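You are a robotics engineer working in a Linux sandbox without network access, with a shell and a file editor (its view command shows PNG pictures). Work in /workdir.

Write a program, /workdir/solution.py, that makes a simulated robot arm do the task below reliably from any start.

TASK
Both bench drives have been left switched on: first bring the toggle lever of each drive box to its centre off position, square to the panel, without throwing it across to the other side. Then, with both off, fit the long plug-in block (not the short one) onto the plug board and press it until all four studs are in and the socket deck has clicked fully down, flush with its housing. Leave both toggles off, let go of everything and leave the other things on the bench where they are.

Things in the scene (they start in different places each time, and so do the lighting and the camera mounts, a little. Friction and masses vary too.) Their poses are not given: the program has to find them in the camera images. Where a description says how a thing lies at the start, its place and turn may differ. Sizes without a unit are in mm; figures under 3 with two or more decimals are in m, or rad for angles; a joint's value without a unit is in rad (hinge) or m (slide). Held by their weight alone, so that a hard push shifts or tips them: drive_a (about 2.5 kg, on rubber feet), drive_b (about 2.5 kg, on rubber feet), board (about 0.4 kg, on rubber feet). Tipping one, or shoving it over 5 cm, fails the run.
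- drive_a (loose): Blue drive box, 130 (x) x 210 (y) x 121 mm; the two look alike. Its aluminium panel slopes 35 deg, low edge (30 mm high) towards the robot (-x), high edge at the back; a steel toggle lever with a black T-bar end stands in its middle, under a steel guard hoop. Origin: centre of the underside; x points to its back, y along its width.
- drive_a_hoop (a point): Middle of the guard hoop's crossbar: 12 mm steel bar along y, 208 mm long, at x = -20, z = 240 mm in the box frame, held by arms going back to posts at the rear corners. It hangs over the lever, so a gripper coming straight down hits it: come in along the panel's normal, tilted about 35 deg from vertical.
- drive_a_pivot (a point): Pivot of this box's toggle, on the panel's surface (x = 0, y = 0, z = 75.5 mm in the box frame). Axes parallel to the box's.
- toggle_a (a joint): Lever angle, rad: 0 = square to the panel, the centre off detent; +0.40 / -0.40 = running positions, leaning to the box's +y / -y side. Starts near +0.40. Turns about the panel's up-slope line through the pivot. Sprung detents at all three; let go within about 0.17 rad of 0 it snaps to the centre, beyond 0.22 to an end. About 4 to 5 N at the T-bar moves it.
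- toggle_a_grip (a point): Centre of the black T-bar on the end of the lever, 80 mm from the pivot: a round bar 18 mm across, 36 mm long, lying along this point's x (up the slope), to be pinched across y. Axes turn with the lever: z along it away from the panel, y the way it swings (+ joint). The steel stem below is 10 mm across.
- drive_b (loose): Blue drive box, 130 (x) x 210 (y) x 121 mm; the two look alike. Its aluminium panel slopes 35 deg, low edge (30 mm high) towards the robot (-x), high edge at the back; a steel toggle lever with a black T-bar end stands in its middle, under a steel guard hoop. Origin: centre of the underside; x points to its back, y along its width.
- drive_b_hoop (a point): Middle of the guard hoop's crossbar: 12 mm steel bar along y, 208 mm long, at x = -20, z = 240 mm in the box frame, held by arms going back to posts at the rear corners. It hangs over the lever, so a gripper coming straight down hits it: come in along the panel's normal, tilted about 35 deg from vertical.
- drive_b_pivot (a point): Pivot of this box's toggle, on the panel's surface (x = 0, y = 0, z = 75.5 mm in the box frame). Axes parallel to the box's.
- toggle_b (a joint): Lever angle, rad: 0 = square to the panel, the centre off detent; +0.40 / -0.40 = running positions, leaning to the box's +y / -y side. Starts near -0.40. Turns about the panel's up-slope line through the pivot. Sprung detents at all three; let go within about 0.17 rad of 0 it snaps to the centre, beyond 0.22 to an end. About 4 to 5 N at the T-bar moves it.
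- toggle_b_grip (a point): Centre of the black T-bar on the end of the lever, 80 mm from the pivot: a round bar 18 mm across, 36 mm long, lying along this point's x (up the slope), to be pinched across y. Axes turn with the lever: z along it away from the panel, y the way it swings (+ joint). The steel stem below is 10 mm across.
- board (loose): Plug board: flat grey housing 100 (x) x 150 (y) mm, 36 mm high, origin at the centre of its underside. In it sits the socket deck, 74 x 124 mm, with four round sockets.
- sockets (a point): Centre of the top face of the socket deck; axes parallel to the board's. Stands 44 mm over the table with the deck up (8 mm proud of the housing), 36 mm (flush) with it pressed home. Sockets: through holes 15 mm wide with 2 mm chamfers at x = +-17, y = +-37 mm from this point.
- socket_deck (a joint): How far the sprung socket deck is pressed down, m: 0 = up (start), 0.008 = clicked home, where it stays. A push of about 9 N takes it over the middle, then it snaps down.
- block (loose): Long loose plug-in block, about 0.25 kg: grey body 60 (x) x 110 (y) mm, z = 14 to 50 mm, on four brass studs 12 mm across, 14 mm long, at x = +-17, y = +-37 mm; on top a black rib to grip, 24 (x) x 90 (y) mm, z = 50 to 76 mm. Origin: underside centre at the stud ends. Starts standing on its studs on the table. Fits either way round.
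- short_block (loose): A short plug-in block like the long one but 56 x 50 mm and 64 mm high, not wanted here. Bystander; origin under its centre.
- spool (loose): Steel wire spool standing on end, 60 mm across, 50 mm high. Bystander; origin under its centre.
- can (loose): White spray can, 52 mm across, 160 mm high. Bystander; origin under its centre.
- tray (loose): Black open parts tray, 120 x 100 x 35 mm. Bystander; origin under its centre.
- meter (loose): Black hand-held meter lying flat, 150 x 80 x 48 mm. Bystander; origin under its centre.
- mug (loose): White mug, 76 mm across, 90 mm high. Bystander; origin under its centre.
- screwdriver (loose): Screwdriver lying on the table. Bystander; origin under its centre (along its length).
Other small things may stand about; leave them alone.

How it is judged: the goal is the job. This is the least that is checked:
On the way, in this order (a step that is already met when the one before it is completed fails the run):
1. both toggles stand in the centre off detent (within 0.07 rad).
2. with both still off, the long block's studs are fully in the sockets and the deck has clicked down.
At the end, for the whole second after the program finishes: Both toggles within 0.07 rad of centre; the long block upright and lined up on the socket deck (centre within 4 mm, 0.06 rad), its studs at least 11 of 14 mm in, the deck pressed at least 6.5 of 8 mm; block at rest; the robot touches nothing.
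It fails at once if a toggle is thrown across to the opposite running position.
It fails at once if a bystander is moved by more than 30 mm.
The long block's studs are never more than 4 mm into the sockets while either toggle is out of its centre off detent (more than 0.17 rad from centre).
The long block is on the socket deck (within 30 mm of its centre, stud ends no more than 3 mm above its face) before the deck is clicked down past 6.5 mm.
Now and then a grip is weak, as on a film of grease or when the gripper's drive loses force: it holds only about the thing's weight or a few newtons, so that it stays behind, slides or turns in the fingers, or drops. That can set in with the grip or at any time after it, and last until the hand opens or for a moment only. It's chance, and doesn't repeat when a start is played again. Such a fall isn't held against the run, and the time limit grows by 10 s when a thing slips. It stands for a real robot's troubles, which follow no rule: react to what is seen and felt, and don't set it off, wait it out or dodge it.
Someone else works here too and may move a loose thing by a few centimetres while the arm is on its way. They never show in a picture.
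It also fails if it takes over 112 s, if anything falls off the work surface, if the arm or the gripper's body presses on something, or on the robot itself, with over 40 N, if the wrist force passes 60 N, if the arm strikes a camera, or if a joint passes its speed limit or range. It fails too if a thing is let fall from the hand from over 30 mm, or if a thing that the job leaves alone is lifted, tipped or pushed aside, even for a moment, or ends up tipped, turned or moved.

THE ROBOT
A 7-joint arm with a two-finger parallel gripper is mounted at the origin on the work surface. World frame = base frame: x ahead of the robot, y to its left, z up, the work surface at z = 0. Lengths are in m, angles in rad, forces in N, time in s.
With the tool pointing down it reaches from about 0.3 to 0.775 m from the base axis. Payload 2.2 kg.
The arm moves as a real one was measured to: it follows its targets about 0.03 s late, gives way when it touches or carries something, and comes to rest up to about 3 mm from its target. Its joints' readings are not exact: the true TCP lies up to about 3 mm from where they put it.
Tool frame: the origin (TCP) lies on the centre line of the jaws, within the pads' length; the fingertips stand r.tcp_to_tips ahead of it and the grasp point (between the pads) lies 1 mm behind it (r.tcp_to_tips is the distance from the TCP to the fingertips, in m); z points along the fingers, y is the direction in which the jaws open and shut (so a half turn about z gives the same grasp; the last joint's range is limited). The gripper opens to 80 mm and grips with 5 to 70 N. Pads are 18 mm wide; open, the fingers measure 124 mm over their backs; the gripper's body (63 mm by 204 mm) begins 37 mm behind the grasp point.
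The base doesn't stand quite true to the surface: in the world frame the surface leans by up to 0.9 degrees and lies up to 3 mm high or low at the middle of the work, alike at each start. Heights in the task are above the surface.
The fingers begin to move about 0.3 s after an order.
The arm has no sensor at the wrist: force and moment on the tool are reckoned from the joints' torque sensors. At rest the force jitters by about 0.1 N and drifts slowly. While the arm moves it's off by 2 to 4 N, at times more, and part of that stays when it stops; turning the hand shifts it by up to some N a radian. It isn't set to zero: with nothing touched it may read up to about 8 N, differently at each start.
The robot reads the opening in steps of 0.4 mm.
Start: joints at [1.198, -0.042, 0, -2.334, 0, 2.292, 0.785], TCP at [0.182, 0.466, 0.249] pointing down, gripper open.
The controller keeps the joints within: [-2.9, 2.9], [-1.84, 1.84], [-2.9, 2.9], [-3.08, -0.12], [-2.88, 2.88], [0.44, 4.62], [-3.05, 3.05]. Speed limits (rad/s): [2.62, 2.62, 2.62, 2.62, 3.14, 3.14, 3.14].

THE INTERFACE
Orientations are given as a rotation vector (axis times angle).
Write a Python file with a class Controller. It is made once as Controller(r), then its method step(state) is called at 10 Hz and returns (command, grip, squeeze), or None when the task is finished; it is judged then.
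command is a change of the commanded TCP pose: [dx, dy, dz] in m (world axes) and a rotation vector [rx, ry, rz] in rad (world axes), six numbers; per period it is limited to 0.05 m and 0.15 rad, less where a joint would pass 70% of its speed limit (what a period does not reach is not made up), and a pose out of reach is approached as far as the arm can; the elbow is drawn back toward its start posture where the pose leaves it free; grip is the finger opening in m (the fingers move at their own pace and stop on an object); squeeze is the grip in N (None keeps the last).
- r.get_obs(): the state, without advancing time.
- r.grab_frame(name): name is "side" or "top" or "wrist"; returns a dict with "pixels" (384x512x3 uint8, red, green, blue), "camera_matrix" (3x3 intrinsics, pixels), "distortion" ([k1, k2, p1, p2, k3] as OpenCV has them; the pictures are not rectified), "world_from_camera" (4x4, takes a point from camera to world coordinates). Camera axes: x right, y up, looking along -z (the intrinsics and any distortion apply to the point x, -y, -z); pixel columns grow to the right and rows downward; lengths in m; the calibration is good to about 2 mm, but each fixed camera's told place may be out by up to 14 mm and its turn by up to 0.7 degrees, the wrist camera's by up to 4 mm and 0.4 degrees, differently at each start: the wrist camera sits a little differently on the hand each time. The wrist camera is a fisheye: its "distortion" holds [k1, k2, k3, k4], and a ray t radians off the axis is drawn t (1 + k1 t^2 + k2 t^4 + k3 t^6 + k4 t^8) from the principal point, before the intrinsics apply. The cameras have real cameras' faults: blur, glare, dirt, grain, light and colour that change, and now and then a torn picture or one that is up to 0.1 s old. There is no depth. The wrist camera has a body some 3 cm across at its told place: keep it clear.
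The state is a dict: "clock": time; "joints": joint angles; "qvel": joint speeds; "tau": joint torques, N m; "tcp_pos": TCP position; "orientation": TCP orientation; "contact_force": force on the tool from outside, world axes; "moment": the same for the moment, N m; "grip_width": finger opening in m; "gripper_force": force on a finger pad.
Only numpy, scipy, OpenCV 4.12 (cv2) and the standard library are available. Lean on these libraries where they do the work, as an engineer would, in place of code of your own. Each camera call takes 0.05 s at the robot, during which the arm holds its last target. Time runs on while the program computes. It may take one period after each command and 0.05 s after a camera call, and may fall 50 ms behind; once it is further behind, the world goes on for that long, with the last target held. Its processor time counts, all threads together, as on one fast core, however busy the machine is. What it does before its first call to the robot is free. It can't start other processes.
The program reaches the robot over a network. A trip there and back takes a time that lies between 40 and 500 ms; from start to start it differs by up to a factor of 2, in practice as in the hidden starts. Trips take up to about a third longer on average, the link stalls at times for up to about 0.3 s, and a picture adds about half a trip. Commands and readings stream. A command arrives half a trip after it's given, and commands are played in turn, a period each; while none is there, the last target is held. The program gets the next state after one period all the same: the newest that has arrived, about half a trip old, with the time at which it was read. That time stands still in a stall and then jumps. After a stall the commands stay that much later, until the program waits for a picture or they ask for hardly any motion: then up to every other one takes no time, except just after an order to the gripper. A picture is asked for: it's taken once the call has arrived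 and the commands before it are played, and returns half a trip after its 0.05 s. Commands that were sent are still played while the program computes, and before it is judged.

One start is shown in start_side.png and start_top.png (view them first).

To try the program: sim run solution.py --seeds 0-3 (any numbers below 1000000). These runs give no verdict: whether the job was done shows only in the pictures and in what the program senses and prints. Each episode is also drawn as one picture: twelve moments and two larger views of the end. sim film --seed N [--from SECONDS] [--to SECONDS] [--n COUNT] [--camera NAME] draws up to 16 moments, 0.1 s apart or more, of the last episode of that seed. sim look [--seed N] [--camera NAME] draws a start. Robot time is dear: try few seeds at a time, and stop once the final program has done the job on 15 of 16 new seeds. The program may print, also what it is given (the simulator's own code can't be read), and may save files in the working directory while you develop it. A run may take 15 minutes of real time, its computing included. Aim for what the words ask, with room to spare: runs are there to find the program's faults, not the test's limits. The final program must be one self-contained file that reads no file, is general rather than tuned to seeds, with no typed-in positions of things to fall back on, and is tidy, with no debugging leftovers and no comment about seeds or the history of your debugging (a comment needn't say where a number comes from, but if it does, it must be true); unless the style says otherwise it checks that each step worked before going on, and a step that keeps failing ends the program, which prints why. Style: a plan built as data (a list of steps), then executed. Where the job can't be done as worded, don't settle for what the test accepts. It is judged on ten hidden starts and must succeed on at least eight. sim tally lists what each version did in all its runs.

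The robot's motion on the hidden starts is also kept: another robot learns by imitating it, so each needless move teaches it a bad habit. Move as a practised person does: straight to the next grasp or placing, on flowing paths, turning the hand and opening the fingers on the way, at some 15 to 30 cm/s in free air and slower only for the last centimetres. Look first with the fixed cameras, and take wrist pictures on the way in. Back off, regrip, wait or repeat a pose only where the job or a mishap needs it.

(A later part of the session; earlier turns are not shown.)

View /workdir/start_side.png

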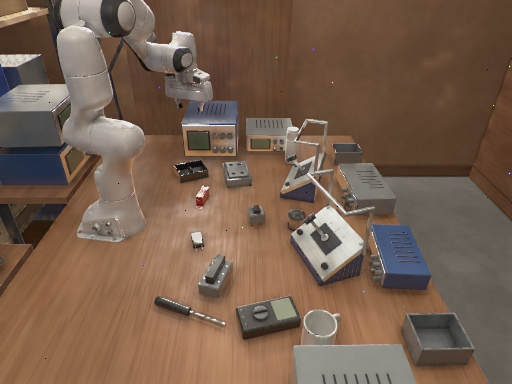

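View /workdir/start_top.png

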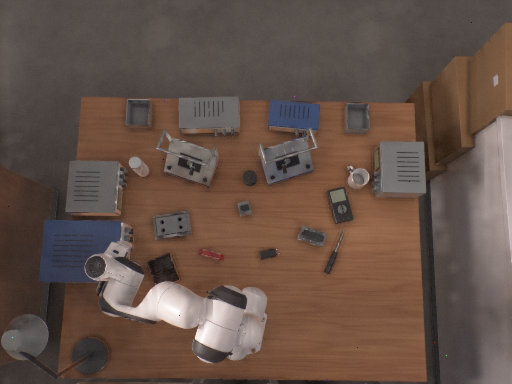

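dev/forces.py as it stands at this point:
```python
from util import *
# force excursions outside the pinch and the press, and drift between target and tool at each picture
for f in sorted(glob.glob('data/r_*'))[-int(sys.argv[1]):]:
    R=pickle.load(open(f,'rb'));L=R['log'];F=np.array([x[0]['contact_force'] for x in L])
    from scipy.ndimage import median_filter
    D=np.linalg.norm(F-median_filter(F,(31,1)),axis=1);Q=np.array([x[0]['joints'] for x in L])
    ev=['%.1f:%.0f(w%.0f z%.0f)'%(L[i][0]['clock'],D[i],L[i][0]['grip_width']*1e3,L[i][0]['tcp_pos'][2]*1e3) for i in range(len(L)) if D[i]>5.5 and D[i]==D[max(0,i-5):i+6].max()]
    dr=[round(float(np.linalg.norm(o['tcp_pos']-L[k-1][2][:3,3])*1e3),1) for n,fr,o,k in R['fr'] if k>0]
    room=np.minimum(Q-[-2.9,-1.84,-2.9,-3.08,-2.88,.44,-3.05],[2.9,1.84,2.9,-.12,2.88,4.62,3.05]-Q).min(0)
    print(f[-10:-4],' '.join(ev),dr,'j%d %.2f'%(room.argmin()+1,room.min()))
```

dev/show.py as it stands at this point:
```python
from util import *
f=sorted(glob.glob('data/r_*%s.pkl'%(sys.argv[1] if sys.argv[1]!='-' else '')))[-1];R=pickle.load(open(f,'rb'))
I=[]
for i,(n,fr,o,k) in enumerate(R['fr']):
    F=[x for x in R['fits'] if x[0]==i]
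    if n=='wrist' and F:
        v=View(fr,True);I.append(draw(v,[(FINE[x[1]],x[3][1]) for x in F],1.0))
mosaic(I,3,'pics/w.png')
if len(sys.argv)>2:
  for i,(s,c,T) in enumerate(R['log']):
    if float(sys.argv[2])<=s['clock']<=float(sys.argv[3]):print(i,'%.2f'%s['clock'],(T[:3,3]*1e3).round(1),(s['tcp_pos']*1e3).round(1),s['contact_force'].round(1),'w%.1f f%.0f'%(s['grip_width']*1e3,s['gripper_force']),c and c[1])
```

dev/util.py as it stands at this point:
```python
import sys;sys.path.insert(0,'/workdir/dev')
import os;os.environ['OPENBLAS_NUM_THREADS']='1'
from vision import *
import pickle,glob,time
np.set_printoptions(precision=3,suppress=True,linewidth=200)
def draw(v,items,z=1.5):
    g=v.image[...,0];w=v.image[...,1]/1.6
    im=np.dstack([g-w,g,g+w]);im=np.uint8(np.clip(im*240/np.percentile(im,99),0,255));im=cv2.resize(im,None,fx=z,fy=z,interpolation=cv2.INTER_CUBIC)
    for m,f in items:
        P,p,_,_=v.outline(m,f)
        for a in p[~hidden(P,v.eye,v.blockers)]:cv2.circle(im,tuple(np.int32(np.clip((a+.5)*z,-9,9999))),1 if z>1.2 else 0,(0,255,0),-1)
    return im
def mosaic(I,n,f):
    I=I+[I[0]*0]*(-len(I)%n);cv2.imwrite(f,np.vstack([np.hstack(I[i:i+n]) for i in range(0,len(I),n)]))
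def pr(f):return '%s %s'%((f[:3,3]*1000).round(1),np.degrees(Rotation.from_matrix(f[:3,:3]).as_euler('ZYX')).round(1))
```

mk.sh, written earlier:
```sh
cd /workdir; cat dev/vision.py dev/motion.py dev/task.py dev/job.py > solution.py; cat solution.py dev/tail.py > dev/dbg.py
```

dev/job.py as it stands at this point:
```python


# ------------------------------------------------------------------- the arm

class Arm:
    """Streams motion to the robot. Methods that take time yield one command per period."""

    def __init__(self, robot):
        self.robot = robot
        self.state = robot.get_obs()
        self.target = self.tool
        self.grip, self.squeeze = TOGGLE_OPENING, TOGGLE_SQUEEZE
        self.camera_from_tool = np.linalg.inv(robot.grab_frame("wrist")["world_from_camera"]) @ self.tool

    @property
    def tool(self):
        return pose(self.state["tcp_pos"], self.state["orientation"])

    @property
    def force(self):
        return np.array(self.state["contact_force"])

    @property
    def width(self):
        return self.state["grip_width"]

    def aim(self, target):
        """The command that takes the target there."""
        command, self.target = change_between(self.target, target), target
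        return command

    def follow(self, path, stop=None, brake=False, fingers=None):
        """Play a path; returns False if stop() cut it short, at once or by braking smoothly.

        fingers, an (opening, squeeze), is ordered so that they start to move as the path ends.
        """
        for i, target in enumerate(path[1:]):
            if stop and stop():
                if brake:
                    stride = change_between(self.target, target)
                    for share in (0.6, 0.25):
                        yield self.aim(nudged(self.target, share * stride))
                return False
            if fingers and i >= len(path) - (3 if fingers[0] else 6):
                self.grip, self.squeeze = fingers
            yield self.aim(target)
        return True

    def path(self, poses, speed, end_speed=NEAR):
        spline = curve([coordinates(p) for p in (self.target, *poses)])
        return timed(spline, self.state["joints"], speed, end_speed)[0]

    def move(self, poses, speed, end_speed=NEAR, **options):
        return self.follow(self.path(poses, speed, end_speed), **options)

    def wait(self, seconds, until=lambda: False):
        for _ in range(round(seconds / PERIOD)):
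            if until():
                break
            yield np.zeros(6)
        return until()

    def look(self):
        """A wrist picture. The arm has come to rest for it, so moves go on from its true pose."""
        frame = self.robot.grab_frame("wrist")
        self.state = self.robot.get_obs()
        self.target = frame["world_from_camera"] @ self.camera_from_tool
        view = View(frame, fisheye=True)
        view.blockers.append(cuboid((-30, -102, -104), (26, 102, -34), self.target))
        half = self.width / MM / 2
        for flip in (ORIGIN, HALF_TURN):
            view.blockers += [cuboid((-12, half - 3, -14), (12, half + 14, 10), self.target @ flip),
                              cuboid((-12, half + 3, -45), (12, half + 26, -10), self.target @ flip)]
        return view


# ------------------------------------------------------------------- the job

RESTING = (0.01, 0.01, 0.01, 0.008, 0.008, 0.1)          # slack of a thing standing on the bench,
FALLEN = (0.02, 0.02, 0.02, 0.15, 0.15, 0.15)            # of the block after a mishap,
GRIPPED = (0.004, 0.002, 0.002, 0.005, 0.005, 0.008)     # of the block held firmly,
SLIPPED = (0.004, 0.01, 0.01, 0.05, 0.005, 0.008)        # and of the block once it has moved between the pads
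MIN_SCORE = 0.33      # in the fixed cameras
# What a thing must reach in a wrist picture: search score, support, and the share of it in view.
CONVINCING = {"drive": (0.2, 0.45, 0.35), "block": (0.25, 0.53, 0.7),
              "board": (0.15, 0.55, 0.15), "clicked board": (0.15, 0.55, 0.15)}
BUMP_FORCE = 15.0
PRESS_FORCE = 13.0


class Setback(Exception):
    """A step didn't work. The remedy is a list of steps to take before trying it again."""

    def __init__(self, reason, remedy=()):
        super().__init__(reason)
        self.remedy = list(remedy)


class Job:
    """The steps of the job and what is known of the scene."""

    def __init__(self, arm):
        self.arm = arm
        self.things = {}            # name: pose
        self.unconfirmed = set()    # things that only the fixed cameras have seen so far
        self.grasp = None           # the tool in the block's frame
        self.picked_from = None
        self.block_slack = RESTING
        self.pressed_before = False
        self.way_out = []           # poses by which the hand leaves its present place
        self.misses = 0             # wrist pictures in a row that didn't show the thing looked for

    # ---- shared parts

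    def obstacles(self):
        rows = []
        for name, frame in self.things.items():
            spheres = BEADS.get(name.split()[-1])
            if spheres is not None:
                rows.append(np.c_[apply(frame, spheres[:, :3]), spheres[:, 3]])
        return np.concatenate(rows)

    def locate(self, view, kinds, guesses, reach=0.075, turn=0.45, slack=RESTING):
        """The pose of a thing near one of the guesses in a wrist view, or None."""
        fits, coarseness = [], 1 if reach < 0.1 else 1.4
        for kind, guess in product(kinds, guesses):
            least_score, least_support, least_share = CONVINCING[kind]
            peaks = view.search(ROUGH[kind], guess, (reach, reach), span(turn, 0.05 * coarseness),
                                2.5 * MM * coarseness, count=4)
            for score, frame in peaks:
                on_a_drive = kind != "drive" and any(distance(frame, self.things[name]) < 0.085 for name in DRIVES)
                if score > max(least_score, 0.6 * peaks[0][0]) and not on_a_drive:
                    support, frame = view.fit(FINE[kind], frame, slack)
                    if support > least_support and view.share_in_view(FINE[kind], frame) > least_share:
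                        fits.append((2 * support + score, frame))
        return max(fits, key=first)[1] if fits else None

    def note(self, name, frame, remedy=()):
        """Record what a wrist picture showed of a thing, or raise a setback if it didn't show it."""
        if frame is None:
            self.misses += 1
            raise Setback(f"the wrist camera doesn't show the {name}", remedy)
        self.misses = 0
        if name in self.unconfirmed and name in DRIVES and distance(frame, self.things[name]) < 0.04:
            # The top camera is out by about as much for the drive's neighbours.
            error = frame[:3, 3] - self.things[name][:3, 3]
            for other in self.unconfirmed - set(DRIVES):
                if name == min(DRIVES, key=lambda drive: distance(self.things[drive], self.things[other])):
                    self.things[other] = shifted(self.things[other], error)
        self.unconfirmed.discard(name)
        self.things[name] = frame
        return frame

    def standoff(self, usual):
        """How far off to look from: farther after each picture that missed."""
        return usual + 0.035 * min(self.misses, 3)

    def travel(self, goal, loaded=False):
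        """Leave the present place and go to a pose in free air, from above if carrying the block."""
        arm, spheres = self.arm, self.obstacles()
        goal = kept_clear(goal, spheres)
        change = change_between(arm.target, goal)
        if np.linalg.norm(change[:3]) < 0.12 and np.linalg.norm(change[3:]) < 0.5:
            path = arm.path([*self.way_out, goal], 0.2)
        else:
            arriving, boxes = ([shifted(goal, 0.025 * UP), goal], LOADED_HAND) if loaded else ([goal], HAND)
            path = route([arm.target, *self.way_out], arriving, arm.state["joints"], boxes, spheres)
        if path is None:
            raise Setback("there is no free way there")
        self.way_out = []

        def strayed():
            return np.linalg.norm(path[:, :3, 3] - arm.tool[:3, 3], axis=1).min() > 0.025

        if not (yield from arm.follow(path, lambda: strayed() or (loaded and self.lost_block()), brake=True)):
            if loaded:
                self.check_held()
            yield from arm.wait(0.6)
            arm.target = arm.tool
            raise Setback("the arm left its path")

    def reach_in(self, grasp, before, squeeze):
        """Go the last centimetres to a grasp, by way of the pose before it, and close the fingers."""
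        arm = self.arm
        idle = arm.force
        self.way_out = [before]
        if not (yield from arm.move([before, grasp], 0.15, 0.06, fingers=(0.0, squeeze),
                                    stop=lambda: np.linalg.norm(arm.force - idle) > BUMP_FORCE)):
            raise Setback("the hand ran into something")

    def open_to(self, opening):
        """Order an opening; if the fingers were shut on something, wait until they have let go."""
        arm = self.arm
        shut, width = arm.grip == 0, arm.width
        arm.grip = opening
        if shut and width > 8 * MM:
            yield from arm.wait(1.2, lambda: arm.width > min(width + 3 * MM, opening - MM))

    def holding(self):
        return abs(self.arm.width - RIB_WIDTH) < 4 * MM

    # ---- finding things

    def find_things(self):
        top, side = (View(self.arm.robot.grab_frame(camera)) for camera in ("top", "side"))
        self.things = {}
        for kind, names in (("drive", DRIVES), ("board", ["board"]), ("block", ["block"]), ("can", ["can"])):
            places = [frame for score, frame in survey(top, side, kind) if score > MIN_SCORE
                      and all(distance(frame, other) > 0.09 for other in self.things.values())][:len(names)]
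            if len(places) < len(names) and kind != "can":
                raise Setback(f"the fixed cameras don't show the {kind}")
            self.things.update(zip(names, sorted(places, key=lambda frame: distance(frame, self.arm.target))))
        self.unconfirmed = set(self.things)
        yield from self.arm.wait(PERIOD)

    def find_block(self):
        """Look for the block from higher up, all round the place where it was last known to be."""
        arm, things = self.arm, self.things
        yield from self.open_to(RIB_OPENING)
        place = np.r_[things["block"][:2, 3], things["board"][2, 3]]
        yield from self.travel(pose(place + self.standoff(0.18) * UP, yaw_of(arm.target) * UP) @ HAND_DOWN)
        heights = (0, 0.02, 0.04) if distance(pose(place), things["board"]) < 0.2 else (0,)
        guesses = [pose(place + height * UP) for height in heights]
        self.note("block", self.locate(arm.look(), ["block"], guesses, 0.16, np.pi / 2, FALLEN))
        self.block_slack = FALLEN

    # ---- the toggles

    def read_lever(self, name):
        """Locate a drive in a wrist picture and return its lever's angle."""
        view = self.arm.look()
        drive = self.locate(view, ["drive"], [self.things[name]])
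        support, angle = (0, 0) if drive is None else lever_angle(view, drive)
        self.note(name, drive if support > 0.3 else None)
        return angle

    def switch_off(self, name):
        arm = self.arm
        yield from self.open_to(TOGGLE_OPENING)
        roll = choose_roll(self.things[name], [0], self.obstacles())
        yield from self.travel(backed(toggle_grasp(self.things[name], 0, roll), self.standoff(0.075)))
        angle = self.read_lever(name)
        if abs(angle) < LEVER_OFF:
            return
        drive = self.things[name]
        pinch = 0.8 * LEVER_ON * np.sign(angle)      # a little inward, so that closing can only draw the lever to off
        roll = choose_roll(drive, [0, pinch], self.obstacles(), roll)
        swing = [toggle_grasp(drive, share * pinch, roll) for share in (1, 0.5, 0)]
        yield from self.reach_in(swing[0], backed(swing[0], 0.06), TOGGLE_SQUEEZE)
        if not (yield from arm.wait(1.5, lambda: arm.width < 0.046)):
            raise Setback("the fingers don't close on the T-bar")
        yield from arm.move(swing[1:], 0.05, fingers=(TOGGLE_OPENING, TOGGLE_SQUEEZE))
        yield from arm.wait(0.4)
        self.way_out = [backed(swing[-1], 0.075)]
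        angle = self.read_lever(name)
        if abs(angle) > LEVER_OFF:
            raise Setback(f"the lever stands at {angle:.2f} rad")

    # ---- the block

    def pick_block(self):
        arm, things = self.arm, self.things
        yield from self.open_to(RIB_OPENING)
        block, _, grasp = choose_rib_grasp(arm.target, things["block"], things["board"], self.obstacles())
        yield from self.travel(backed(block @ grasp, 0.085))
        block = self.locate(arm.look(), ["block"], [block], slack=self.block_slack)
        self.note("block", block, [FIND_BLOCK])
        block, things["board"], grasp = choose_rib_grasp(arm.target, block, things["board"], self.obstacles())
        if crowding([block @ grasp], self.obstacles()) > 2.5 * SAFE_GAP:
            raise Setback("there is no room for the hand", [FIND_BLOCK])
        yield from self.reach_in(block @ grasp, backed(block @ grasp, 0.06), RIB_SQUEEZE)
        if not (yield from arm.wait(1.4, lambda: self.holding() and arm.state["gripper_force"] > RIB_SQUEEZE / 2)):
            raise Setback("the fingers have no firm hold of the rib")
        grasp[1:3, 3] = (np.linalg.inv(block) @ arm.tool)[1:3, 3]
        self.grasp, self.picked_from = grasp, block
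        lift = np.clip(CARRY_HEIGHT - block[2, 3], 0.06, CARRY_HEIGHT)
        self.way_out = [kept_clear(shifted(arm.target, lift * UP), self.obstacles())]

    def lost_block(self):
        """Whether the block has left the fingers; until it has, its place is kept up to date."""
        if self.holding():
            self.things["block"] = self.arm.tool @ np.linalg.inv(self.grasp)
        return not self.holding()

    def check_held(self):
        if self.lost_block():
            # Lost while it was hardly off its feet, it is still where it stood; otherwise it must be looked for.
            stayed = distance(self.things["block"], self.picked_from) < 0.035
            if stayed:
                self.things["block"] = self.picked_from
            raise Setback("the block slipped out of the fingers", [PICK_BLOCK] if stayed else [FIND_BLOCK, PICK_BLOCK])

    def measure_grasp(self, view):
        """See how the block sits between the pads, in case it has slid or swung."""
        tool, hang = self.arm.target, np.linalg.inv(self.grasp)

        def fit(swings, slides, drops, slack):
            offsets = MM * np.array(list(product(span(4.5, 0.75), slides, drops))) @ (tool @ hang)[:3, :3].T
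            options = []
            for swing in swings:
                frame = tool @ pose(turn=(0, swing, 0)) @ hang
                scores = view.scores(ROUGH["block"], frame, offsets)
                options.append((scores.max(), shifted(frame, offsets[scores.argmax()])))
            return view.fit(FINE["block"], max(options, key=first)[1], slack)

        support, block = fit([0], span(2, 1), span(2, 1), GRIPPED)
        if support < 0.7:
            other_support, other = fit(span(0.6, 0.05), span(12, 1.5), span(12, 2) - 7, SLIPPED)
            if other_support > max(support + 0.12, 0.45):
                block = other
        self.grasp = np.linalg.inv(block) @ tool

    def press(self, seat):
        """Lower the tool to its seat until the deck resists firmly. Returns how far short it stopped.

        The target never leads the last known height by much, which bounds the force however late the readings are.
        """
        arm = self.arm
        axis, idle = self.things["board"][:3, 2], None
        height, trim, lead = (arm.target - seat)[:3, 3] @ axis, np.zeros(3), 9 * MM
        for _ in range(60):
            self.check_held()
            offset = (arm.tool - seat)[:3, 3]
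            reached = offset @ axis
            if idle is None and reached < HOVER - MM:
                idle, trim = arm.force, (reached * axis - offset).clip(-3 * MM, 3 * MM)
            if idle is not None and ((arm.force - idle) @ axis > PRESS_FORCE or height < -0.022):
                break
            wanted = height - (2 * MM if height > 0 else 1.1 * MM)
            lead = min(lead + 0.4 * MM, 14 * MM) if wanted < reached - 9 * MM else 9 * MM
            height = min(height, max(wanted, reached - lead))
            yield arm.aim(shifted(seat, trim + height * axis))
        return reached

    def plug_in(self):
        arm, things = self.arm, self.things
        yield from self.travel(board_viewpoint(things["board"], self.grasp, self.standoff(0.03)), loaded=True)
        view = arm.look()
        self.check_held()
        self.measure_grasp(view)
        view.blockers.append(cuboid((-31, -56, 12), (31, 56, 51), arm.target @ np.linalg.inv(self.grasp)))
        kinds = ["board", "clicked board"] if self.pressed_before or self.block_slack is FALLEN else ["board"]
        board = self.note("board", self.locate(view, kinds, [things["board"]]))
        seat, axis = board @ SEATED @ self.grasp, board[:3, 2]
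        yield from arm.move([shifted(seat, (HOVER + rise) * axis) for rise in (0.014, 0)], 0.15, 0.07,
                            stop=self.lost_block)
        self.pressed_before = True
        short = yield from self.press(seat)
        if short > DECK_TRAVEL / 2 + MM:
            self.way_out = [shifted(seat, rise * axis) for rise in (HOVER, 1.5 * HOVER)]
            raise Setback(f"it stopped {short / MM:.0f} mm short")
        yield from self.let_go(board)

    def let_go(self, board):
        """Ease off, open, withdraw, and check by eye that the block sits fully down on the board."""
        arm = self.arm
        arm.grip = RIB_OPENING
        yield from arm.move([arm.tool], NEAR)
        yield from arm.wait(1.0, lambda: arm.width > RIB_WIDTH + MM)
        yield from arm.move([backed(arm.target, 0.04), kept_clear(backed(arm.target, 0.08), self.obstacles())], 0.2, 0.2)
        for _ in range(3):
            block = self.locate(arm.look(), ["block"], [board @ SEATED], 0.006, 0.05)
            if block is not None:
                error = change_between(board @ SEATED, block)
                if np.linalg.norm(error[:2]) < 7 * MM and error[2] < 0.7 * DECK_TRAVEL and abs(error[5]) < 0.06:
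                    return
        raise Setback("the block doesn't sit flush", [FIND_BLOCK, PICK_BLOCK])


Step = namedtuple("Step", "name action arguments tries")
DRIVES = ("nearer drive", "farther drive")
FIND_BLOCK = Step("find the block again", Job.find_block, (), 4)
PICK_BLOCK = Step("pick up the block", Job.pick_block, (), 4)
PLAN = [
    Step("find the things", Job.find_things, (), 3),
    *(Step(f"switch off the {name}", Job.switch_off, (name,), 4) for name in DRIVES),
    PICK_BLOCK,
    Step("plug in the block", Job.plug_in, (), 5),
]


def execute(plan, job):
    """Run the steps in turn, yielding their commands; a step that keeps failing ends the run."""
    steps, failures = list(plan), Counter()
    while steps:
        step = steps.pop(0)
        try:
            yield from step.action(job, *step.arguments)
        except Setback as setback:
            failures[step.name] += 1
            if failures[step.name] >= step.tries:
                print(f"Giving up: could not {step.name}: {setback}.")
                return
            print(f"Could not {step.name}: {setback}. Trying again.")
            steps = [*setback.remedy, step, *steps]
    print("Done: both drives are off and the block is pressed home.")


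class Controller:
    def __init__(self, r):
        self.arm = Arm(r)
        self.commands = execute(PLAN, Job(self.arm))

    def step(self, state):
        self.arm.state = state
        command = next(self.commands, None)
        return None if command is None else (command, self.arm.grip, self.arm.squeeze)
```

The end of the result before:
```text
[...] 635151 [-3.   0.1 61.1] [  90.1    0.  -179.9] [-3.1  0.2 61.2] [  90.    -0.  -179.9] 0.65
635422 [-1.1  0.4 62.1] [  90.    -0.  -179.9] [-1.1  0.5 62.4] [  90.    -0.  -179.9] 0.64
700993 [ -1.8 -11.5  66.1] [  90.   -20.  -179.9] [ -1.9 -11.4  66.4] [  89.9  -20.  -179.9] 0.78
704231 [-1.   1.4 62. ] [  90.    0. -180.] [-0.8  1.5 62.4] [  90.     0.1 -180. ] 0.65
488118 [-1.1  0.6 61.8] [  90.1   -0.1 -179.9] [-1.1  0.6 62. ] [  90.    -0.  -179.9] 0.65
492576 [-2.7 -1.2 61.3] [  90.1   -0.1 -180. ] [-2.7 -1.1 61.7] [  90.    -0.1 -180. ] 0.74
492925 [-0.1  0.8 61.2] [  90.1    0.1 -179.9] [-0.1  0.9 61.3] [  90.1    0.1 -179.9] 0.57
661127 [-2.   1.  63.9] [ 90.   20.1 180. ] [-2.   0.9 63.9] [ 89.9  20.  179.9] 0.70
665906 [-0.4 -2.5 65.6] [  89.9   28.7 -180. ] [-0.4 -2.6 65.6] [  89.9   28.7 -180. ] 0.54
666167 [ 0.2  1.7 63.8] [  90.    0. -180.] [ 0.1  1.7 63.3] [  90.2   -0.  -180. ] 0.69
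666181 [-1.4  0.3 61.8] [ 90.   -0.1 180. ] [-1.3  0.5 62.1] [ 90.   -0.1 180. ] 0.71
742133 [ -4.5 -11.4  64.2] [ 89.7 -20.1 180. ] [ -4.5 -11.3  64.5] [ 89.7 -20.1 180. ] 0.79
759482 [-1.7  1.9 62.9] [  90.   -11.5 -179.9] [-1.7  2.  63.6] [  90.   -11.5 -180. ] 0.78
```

```bash
cd /workdir; sed -i 's/(0.25, 0.53, 0.7)/(0.25, 0.56, 0.7)/' dev/job.py; sh mk.sh
cat dev/dbg.py - > dev/inj1.py <<'E'
_q=Job.press;_n=[0]
def _i(s,seat):
    _n[0]+=1
    if _n[0]==1:
        seat=shifted(seat,(.002,.008,0));yield from s.arm.move([shifted(s.arm.target,(.002,.008,0))],.1)
    return (yield from _q(s,seat))
Job.press=_i
E
cat dev/dbg.py - > dev/inj2.py <<'E'
_q=Job.press;_n=[0]
def _i(s,seat):
    _n[0]+=1
    if _n[0]==1:
        yield from s.arm.move([nudged(s.arm.target,np.r_[.004,-.014,0,0,0,.15])],.1);s.arm.grip=.04
        yield from s.arm.wait(1.2,s.lost_block)
    return (yield from _q(s,seat))
Job.press=_i
E
cat dev/dbg.py - > dev/inj3.py <<'E'
_q=Job.travel;_n=[0]
def _i(s,g,loaded=False):
    _n[0]+=loaded
    if loaded and _n[0]==1:
        s.way_out=[]
        yield from s.arm.move([shifted(s.arm.target,.025*UP),nudged(s.arm.target,np.r_[-.04,.02,.024,0,0,.7])],.1);s.arm.grip=.04
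        yield from s.arm.wait(1.2,s.lost_block);s.things['block']=shifted(s.things['block'],(.04,-.05,0));s.check_held()
    return (yield from _q(s,g,loaded))
Job.travel=_i
E
(sim run dev/inj1.py --seeds 7; sim run dev/inj2.py --seeds 9; sim run dev/inj3.py --seeds 11; sim run dev/dbg.py --seeds 102,103) | grep -vE ' drive 0|lever 0'; python3 dev/forces.py 5
```

```text
seed 7: ran (37.02 s, 1.7 s of it while the program computed)
  peaks (forces smoothed over 0.04 s; joint_speed as a share of its limit): {'wrist_N': 22.82, 'joint_speed': 0.53}
  printed:
    rec 1799221142859
    18.6 #7 block 0.75 [481.5 -67.2   0.9] [-115.5   -0.1   -0.1]
    23.6 #8 block 0.75 [423.3 194.7  71. ] [ 1.5 -0.  -0. ]
    23.6 #8 board 0.74 [421.6 241.5  -0. ] [ 0.4  0.  -0. ]
         press short 13.7 entryF [1.5 1.2 8.5] lat@24 [0.  0.3] lat@10 [0.2 0.5] grasp [ 0.1 -0.9 61.2] [  90.    -0.1 -180. ]
    Could not plug in the block: it stopped 14 mm short. Trying again.
    28.6 #9 block 0.76 [422.8 200.8  74.8] [ 0.4 -0.2 -0.3]
    28.6 #9 board 0.77 [421.5 240.3   0.2] [ 0.5  0.2 -0.2]
         press short -0.3 entryF [1.3 1.2 1.2] lat@24 [-0.7 -1.1] lat@10 [-0.2 -0.1] grasp [ 0.2 -1.  61.1] [  90.1   -0.1 -179.9]
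    34.9 #10 block 0.79 [422.2 240.6  22.3] [ 0.8  0.3 -0.3]
    Done: both drives are off and the block is pressed home.
seed 7 drawn, picture: /workdir/pics/film_27_7.png
1 run
seed 9: ran (40.75 s, 2.35 s of it while the program computed)
  peaks (forces smoothed over 0.04 s; joint_speed as a share of its limit): {'wrist_N': 10.72, 'joint_speed': 0.54}; upsets: ['block was moved 22 mm at 5.9 s']
  printed:
    rec 1799221217718
    18.6 #7 block 0.75 [424.4 226.4  -0.7] [-104.2   -0.1   -0.1]
    23.7 #8 block 0.67 [ 468.7 -272.4   75.8] [-165.4   -0.4   -0.1]
    23.7 #8 block 0.56 [ 470.1 -278.1   72.3] [-165.4   -0.5    6.4]
    23.7 #8 board 0.73 [ 484.  -318.1    5.8] [-165.7   -0.     0. ]
    Could not plug in the block: the block slipped out of the fingers. Trying again.
    27.7 #9 block 0.68 [ 489.9 -328.2   46.8] [22.6  0.8  0.6]
    29.5 #10 block 0.70 [ 489.8 -328.    46.5] [-157.5   -0.8   -0.8]
    33.0 #11 block 0.62 [ 470.5 -278.3   82.4] [-165.6   -0.2   -0.2]
    33.0 #11 block 0.69 [ 470.8 -279.9   81.5] [-165.6   -0.2    1.7]
    33.0 #11 board 0.79 [ 484.2 -317.4    6.1] [-165.8   -0.1    0.1]
         press short 0.2 entryF [2.7 0.8 0.8] lat@24 [-0.7  0.8] lat@10 [-0.3  0.2] grasp [-2.7 -0.7 59.5] [ 89.8   0.  179.9]
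    38.7 #12 block 0.77 [ 485.  -317.5   26.2] [-166.1   -0.2    0. ]
    Done: both drives are off and the block is pressed home.
seed 9 drawn, picture: /workdir/pics/film_28_9.png
1 run
seed 11: ran (40.35 s, 2.25 s of it while the program computed)
  peaks (forces smoothed over 0.04 s; joint_speed as a share of its limit): {'wrist_N': 23.42, 'joint_speed': 0.7}
  printed:
    rec 1799221307299
    19.1 #7 block 0.79 [440.4 167.4  -1.8] [-57.3  -0.4  -0.3]
    Could not plug in the block: the block slipped out of the fingers. Trying again.
    24.3 #8 block 0.87 [407.2 182.2  -3.6] [-16.2  -1.5  -1.5]
    25.9 #9 block 0.87 [406.2 182.7  -2.1] [-16.5  -0.   -0.8]
    31.5 #10 block 0.66 [ 390.1 -204.    69.8] [170.3  -0.3   0.1]
    31.5 #10 block 0.67 [ 389.7 -206.5   68.3] [170.2  -0.3   2.9]
    31.5 #10 board 0.75 [ 386.5 -242.5    4.6] [169.8  -0.1   0.1]
         press short -3.0 entryF [1.1 1.  1.5] lat@24 [0.1 0.5] lat@10 [0.3 0.1] grasp [-2.2  0.2 61.4] [  89.9    0.1 -180. ]
    38.2 #11 block 0.76 [ 387.4 -241.9   23.4] [169.9  -0.2  -0. ]
    Done: both drives are off and the block is pressed home.
seed 11 drawn, picture: /workdir/pics/film_29_11.png
1 run
seed 102: ran (52.03 s, 3.08 s of it while the program computed)
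  peaks (forces smoothed over 0.04 s; joint_speed as a share of its limit): {'wrist_N': 20.08, 'joint_speed': 0.61}; upsets: ['block was moved 26 mm at 12.4 s']
  printed:
    rec 1799221384793
    19.1 #7 block 0.78 [ 413.3 -263.    -1.7] [-116.2   -0.1   -0. ]
    Could not plug in the block: the block slipped out of the fingers. Trying again.
    23.9 #8 block 0.79 [ 414.  -262.7   -1.8] [-115.4   -0.3   -0.1]
    29.1 #9 block 0.67 [523.4 210.3  67.9] [-8.2  0.1 -0.2]
    29.1 #9 block 0.69 [523.4 210.3  68.5] [-8.2  0.1 -0.6]
    29.1 #9 board 0.73 [523.7 247.8  -6.2] [-8.1 -0.1 -0. ]
         press short 19.1 entryF [ 1.2  2.3 10.7] lat@24 [0.3 0.1] lat@10 [0.4 0.1] grasp [-0.3 12.3 63.9] [  90.    11.4 -180. ]
    Could not plug in the block: it stopped 19 mm short. Trying again.
    33.8 #10 block 0.51 [520.9 218.4  64.5] [-8.2 -0.   0.1]
    33.8 #10 block 0.52 [522.5 229.4  61.7] [-8.  -0.   9.1]
    33.8 #10 board 0.81 [523.3 247.2  -7.2] [-8.1  0.1 -0.3]
         press short 18.4 entryF [ 2.4  1.3 10.8] lat@24 [-0.2  0.3] lat@10 [-0.   0.7] grasp [-0.3 11.9 65.1] [  90.    11.5 -180. ]
    Could not plug in the block: it stopped 18 mm short. Trying again.
    38.6 #11 block 0.49 [519.3 218.6  69.1] [-8.2 -0.1 -0. ]
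    38.6 #11 block 0.54 [520.9 228.9  65.9] [-8.  -0.   8.6]
    38.6 #11 board 0.81 [523.3 247.1  -6.8] [-8.2  0.2 -0.5]
         press short 17.5 entryF [ 0.9  1.5 12.6] lat@24 [ 0.2 -0. ] lat@10 [0.4 0.6] grasp [-0.2 11.7 64.8] [  90.1   11.6 -179.9]
    Could not plug in the block: it stopped 18 mm short. Trying again.
    43.4 #12 block 0.57 [519.  216.5  66.1] [-8.2  0.2 -0.5]
    43.4 #12 block 0.38 [521.7 233.9  58.1] [-8.1  0.3 14.6]
    43.4 #12 board 0.81 [523.2 247.1  -6.9] [-8.2  0.3 -0.6]
         press short 3.1 entryF [1.  1.3 7.3] lat@24 [-0.2  0.4] lat@10 [-0.  -1.6] grasp [-0.3 12.2 65.5] [  90.1   11.7 -179.9]
    49.9 #13 block 0.69 [523.9 247.5  15.9] [-8.1  0.4 -0.6]
    Done: both drives are off and the block is pressed home.
seed 103: ran (34.94 s, 1.36 s of it while the program computed)
  peaks (forces smoothed over 0.04 s; joint_speed as a share of its limit): {'wrist_N': 22.81, 'joint_speed': 0.53}; upsets: ['block was moved 18 mm at 12.3 s']
  printed:
    rec 1799221385450
    20.1 #7 block 0.81 [ 488.6 -315.3    4.2] [-168.5   -0.1    0.1]
    26.2 #8 block 0.64 [512.4 179.4  69.7] [-5.  -0.1 -0.1]
    26.2 #8 block 0.51 [512.6 180.   68.5] [-4.8  0.1  2.2]
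    26.2 #8 board 0.72 [526.8 219.1  -1.7] [-5.3  0.   0. ]
         press short 0.5 entryF [1.6 0.8 2.1] lat@24 [-0.1 -0.1] lat@10 [-0.1 -1.4] grasp [-2.7 -2.2 64.7] [  90.2   19.9 -179.9]
    32.9 #9 block 0.65 [527.4 217.3  20.6] [-5.1  0.1 -0.4]
    Done: both drives are off and the block is pressed home.
seed 102 drawn, picture: /workdir/pics/film_31_102.png
seed 103 drawn, picture: /workdir/pics/film_31_103.png
2 run
142859 8.3:12(w18 z135) 11.9:6(w58 z185) 15.4:12(w18 z138) 27.6:21(w24 z97) 33.7:23(w24 z83) [0.3, 1.1, 0.9, 2.0, 0.7, 1.1, 1.3, 1.1] j4 0.40
217718 7.8:10(w18 z134) 14.4:7(w18 z142) 37.1:14(w24 z88) [1.4, 0.8, 1.3, 1.2, 0.6, 2.0, 2.0, 0.1, 1.0, 1.3] j4 0.42
307299 8.9:13(w18 z136) 15.4:10(w18 z136) 37.0:22(w24 z85) [0.9, 1.4, 0.6, 1.0, 0.6, 0.8, 1.2, 1.7, 1.9] j4 0.24
384793 9.2:10(w18 z133) 15.7:12(w18 z140) 26.8:7(w24 z64) 33.3:18(w24 z98) 38.1:18(w24 z98) 42.6:20(w24 z97) 47.0:6(w24 z98) 48.6:16(w24 z82) [0.8, 0.6, 0.9, 1.2, 1.0, 0.7, 1.8, 1.2, 2.9, 1.1, 2.7] j4 0.51
385450 9.3:9(w18 z135) 15.7:9(w18 z138) 31.6:19(w24 z85) [0.7, 0.3, 1.0, 0.9, 1.0, 1.5, 2.1] j4 0.33
```

```bash
cd /workdir; python3 dev/show.py 384793 25.8 34 | awk 'NR%2'; python3 dev/show.py 384793 45.5 49| awk 'NR%2'; cat > dev/p.py <<'E'
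from util import *
R=pickle.load(open(glob.glob('data/r_*384793.pkl')[0],'rb'));I=[]
for i in(9,10,12):
    F=[x for x in R['fits'] if x[0]==i];v=View(R['fr'][i][1],True)
    for x in(F[0],F[-1]):
        v.blockers=x[4];I.append(draw(v,[(FINE[x[1]],x[3][1])],2)[60:900,330:930])
mosaic(I[::2]+I[1::2],3,'pics/w.png')
E
python3 dev/p.py
```

View /workdir/pics/w.png

```text
188 25.84 [ 425.2 -267.7   61.5] [ 428.2 -268.    76. ] [ 2.4 -1.3  0.5] w48.2 f0 0.0
190 26.04 [ 425.2 -267.7   61.5] [ 426.5 -267.2   65.9] [ 1.6 -0.9 -0.5] w48.2 f0 0.0
192 26.26 [ 425.2 -267.7   61.5] [ 425.9 -268.6   63.6] [ 1.  -2.7  3.5] w33.2 f2 0.0
194 26.46 [ 425.2 -267.7   63.9] [ 427.2 -266.6   63.6] [ 3.  -0.4  5.5] w23.7 f62 0.0
196 26.66 [ 425.9 -265.5   91.7] [ 427.2 -266.6   63.6] [ 2.9 -0.6  5.8] w23.7 f62 0.0
198 26.85 [ 432.4 -245.1  139.9] [ 427.2 -266.7   63.7] [ 2.7 -0.7  2.7] w23.7 f62 0.0
200 27.04 [ 444.1 -196.2  160.9] [ 426.9 -267.5   71.3] [ 1.1 -2.2 -6.3] w23.7 f62 0.0
202 27.26 [ 453.6 -141.1  160.8] [ 432.2 -256.6  126.1] [ 1.1 -2.3 -3. ] w23.7 f62 0.0
204 27.45 [463.8 -86.1 160.4] [ 443.1 -214.   160.3] [ 1.1 -2.7 -1. ] w23.7 f62 0.0
206 27.66 [475.2 -31.4 160. ] [ 453.  -154.8  159. ] [ 2.1 -2.  -3.7] w23.7 f62 0.0
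208 27.86 [487.7  23.1 159.7] [ 462.4 -100.4  159.5] [ 1.6 -0.8 -3.2] w23.7 f62 0.0
210 28.05 [501.   77.4 159.4] [471.8 -47.4 159.7] [ 1.4 -2.  -3.7] w23.7 f62 0.0
212 28.26 [513.8 131.8 159.1] [482.9   9.1 159.5] [ 0.8 -0.8 -3.2] w23.7 f62 0.0
214 28.44 [522.4 186.5 154.9] [495.4  58.6 158.6] [ 1.6 -2.3 -0.7] w23.7 f62 0.0
216 28.64 [524.6 217.1 144.5] [508.1 112.7 158.4] [ 0.7 -1.9 -1.9] w23.7 f62 0.0
218 28.85 [524.9 223.2 134.6] [518.3 160.  157.2] [ 1.4 -4.4 -2. ] w23.7 f62 0.0
220 29.05 [525.  223.7 131.6] [522.2 211.9 148.7] [ 2.2  1.1 -3.5] w23.7 f62 0.0
222 29.97 [525.2 233.9 130.7] [525.6 223.2 132. ] [ 1.7 -0.9 -2.8] w23.7 f62 0.0
224 30.17 [525.2 248.4 127.6] [525.5 223.3 131.8] [ 1.8 -1.3 -2.7] w23.7 f62 0.0
226 30.36 [525.  258.  121.6] [524.9 230.2 132.7] [ 1.4 -2.6 -3.7] w23.7 f62 0.0
228 30.57 [524.9 260.1 116.2] [525.1 245.2 129.5] [ 2.3 -1.6 -1.7] w23.7 f62 0.0
230 30.74 [524.9 260.1 115.7] [524.8 255.1 125.6] [ 1.8 -1.9 -1.8] w23.7 f62 0.0
232 30.96 [524.9 260.1 111.7] [524.6 260.4 118.2] [ 0.6 -2.  -1.4] w23.7 f62 0.0
234 31.16 [525.  260.1 107.7] [525.4 259.9 116.1] [ 0.9 -2.5 -1.4] w23.7 f26 0.0
236 31.37 [525.  260.1 105.1] [525.3 260.3 114.9] [ 1.2 -2.9 -1.3] w23.7 f60 0.0
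238 31.56 [524.5 259.9 101.1] [525.5 260.2 110.1] [ 2.1 -1.4 -2.2] w23.7 f60 0.0
240 31.77 [524.5 259.9  98.3] [525.5 260.3 108.1] [ 1.3 -1.6 -0.4] w23.7 f60 0.0
242 31.94 [524.5 259.9  96.5] [525.5 260.4 107.1] [ 0.7 -1.5  3.5] w23.7 f60 0.0
244 32.17 [524.5 259.9  93.7] [525.4 260.6 105.1] [ 0.3 -1.5  6.1] w23.7 f60 0.0
246 32.33 [524.6 259.9  89.7] [525.1 260.   99.5] [-0.3 -0.2  7.8] w23.7 f60 0.0
248 32.55 [524.6 259.9  86.7] [525.4 259.8  99.7] [ 0.6 -1.8  3.2] w23.7 f60 0.0
250 32.75 [524.6 259.9  85.2] [525.4 260.2  99. ] [ 0.  -1.2  9.3] w23.7 f60 0.0
252 32.91 [524.7 259.9  93. ] [525.4 260.5  98.5] [-0.5 -0.8 14.9] w23.7 f60 0.0
254 33.16 [524.9 260.1 121.2] [525.5 260.8  98. ] [-1.7 -0.9 18.1] w23.7 f60 0.0
256 33.32 [522.6 241.9 132. ] [525.5 260.9  98. ] [-2.  -1.2 18.1] w23.7 f60 0.0
258 33.54 [520.8 230.9 131.7] [526.7 260.3 102.5] [ 0.9 -1.9 -5. ] w23.7 f60 0.0
260 33.77 [522.3 231.  129.6] [526.1 254.3 136.4] [ 0.9 -0.  -0.5] w23.7 f60 0.0
354 45.52 [525.4 260.4 108.5] [524.3 259.7 117.9] [ 1.4 -2.  -2.3] w23.7 f60 0.0
356 45.74 [525.3 260.4 107. ] [524.3 259.7 117.2] [ 1.  -2.4 -1.8] w23.7 f60 0.0
358 45.95 [526.6 261.  103. ] [524.1 259.8 111.8] [ 1.6 -1.  -1.3] w23.7 f60 0.0
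360 46.14 [526.5 261.   99.9] [524.1 259.9 109.7] [ 0.9 -1.2 -1.1] w23.7 f60 0.0
362 46.35 [526.5 261.   97.2] [524.5 260.3 107.2] [ 1.  -1.  -0.7] w23.7 f60 0.0
364 46.53 [526.5 260.9  93.2] [525.  260.5 102.5] [ 1.  -1.3 -1.7] w23.7 f60 0.0
366 46.75 [526.5 260.9  89.2] [525.1 260.4 101.2] [ 1.  -1.6 -0.9] w23.7 f60 0.0
368 46.92 [526.4 260.8  85.8] [525.1 260.5  98.1] [ 0.4 -0.7  3.9] w23.7 f60 0.0
370 47.11 [526.4 260.8  83.6] [525.1 260.4  97.4] [ 1.5 -2.4  3.6] w23.7 f60 0.0
372 47.34 [526.4 260.8  79.6] [525.  258.5  87.9] [ 1.4 -4.4 -0.6] w23.7 f60 0.0
374 47.55 [526.4 260.8  77.4] [525.  258.5  87. ] [ 1.3 -4.2 -0. ] w23.7 f60 0.0
376 47.73 [526.4 260.7  75.2] [525.  258.7  85.1] [ 1.7 -4.1  3.1] w23.7 f60 0.0
378 47.94 [526.4 260.7  73. ] [525.1 259.   84.4] [ 0.8 -3.5  7.9] w23.7 f60 0.0
380 48.13 [526.4 260.7  71.7] [525.1 259.3  83.9] [ 1.1 -3.1 10.8] w23.7 f60 0.0
382 48.34 [526.1 260.4  74.2] [525.1 259.9  83. ] [ 0.8 -1.2 12.3] w23.7 f60 0.048
384 48.53 [525.4 259.7  81.2] [525.3 260.5  82.2] [-0.8 -1.5 15. ] w23.7 f60 0.048
386 48.72 [525.1 259.4  83.7] [525.3 260.5  82.2] [-1.  -1.4 15.9] w23.7 f60 0.048
388 48.94 [525.1 259.4  83.7] [525.4 260.3  82.8] [ 2.1 -0.9  1.4] w24.9 f0 0.048
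```

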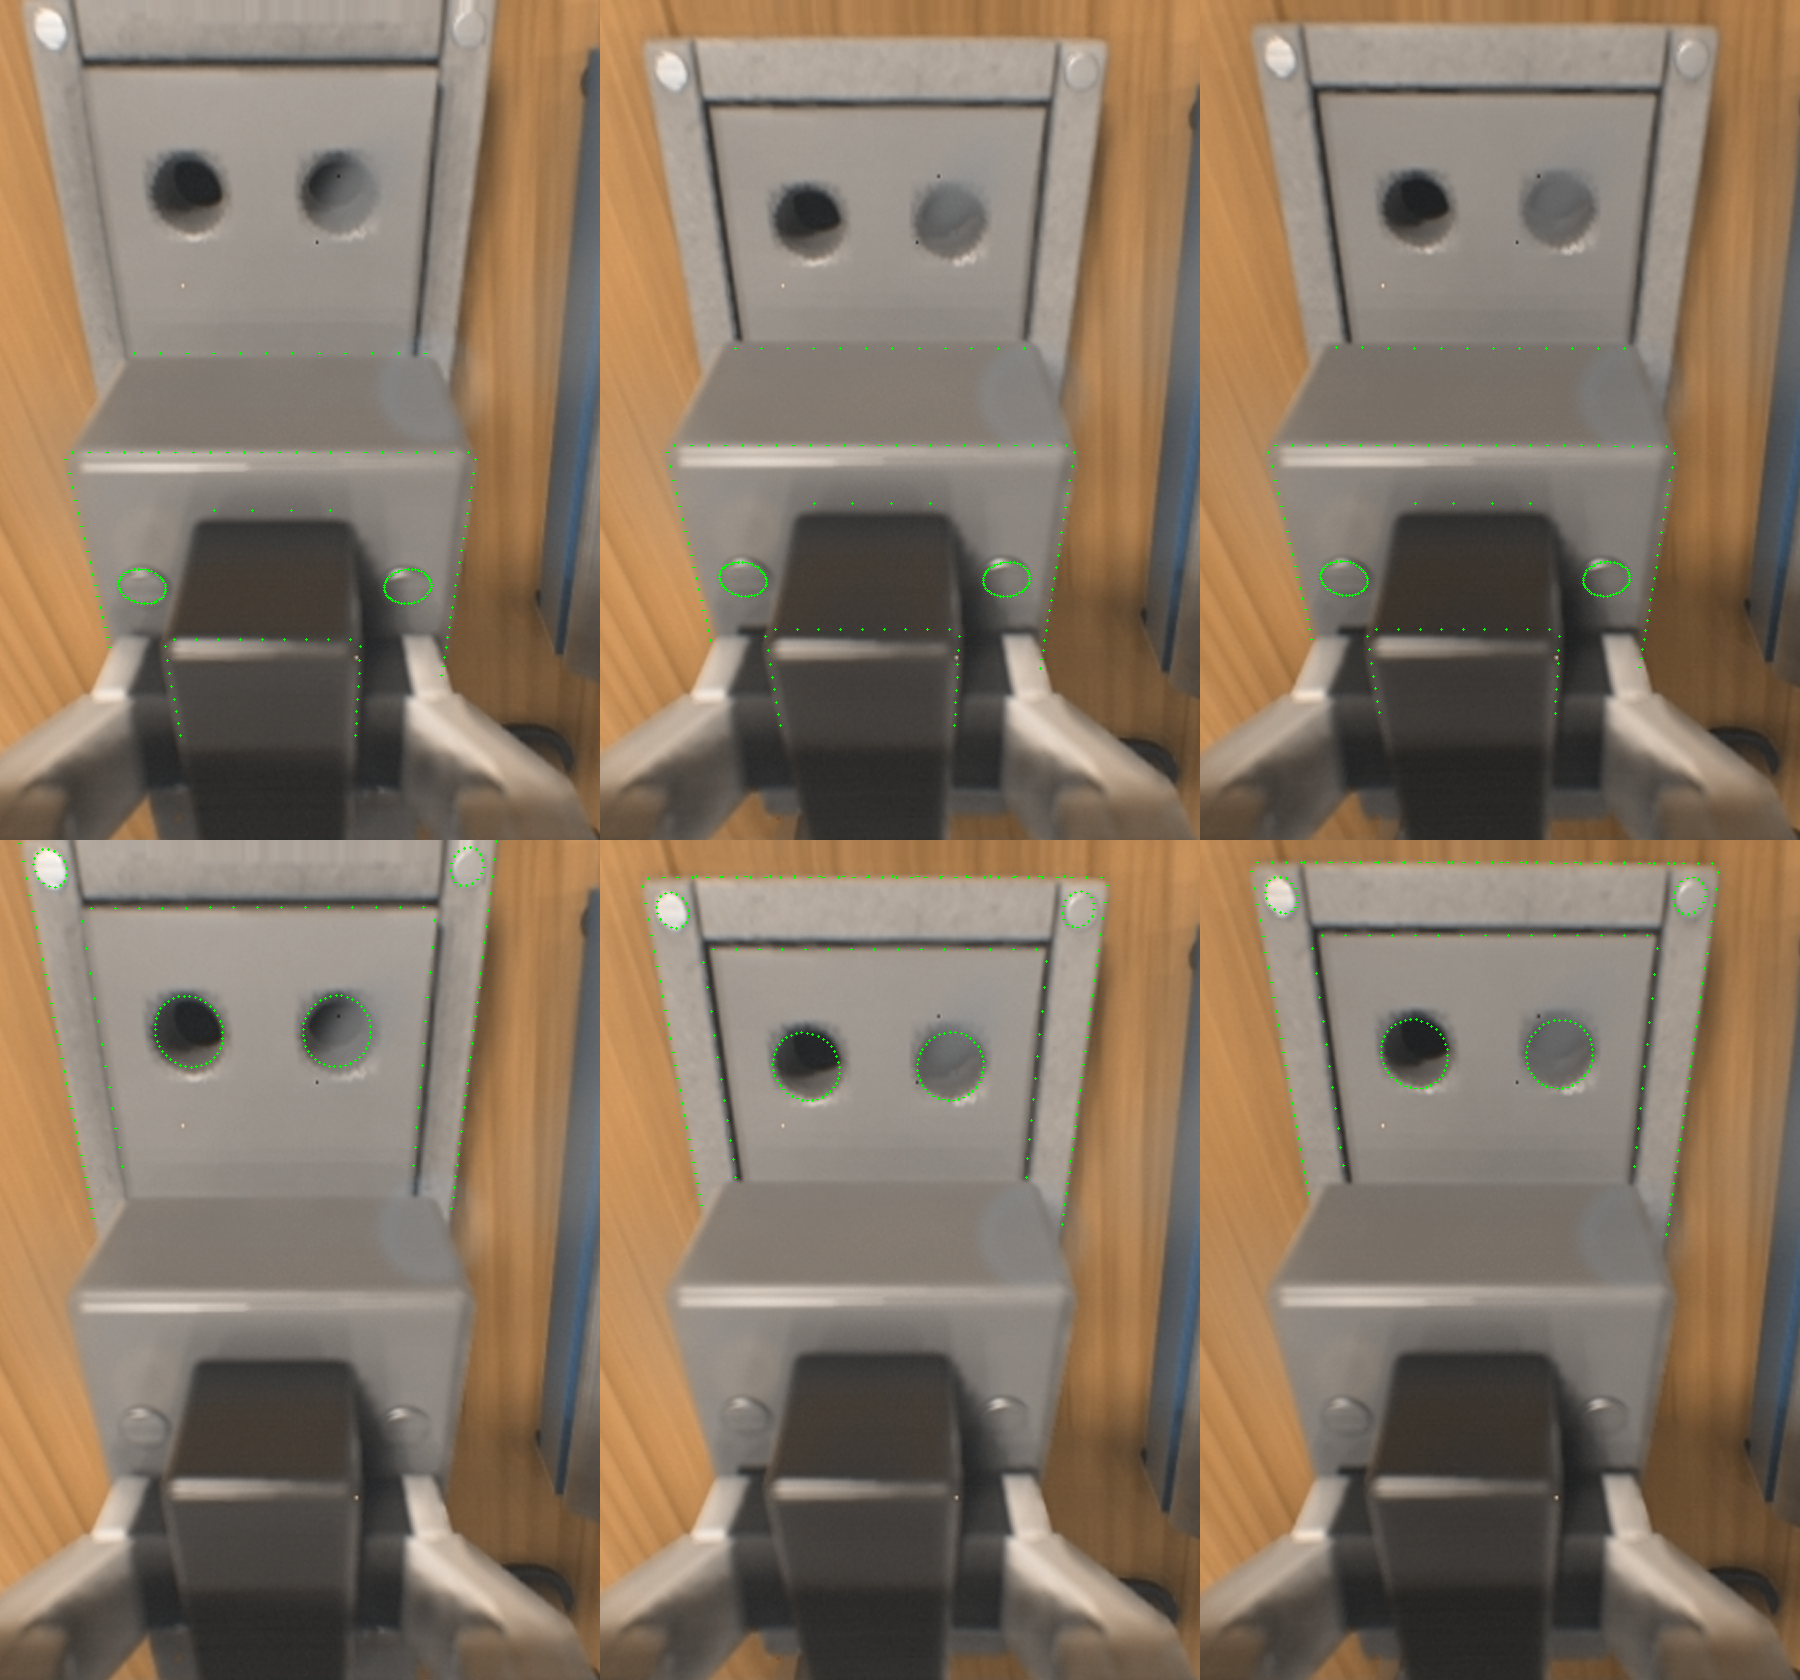

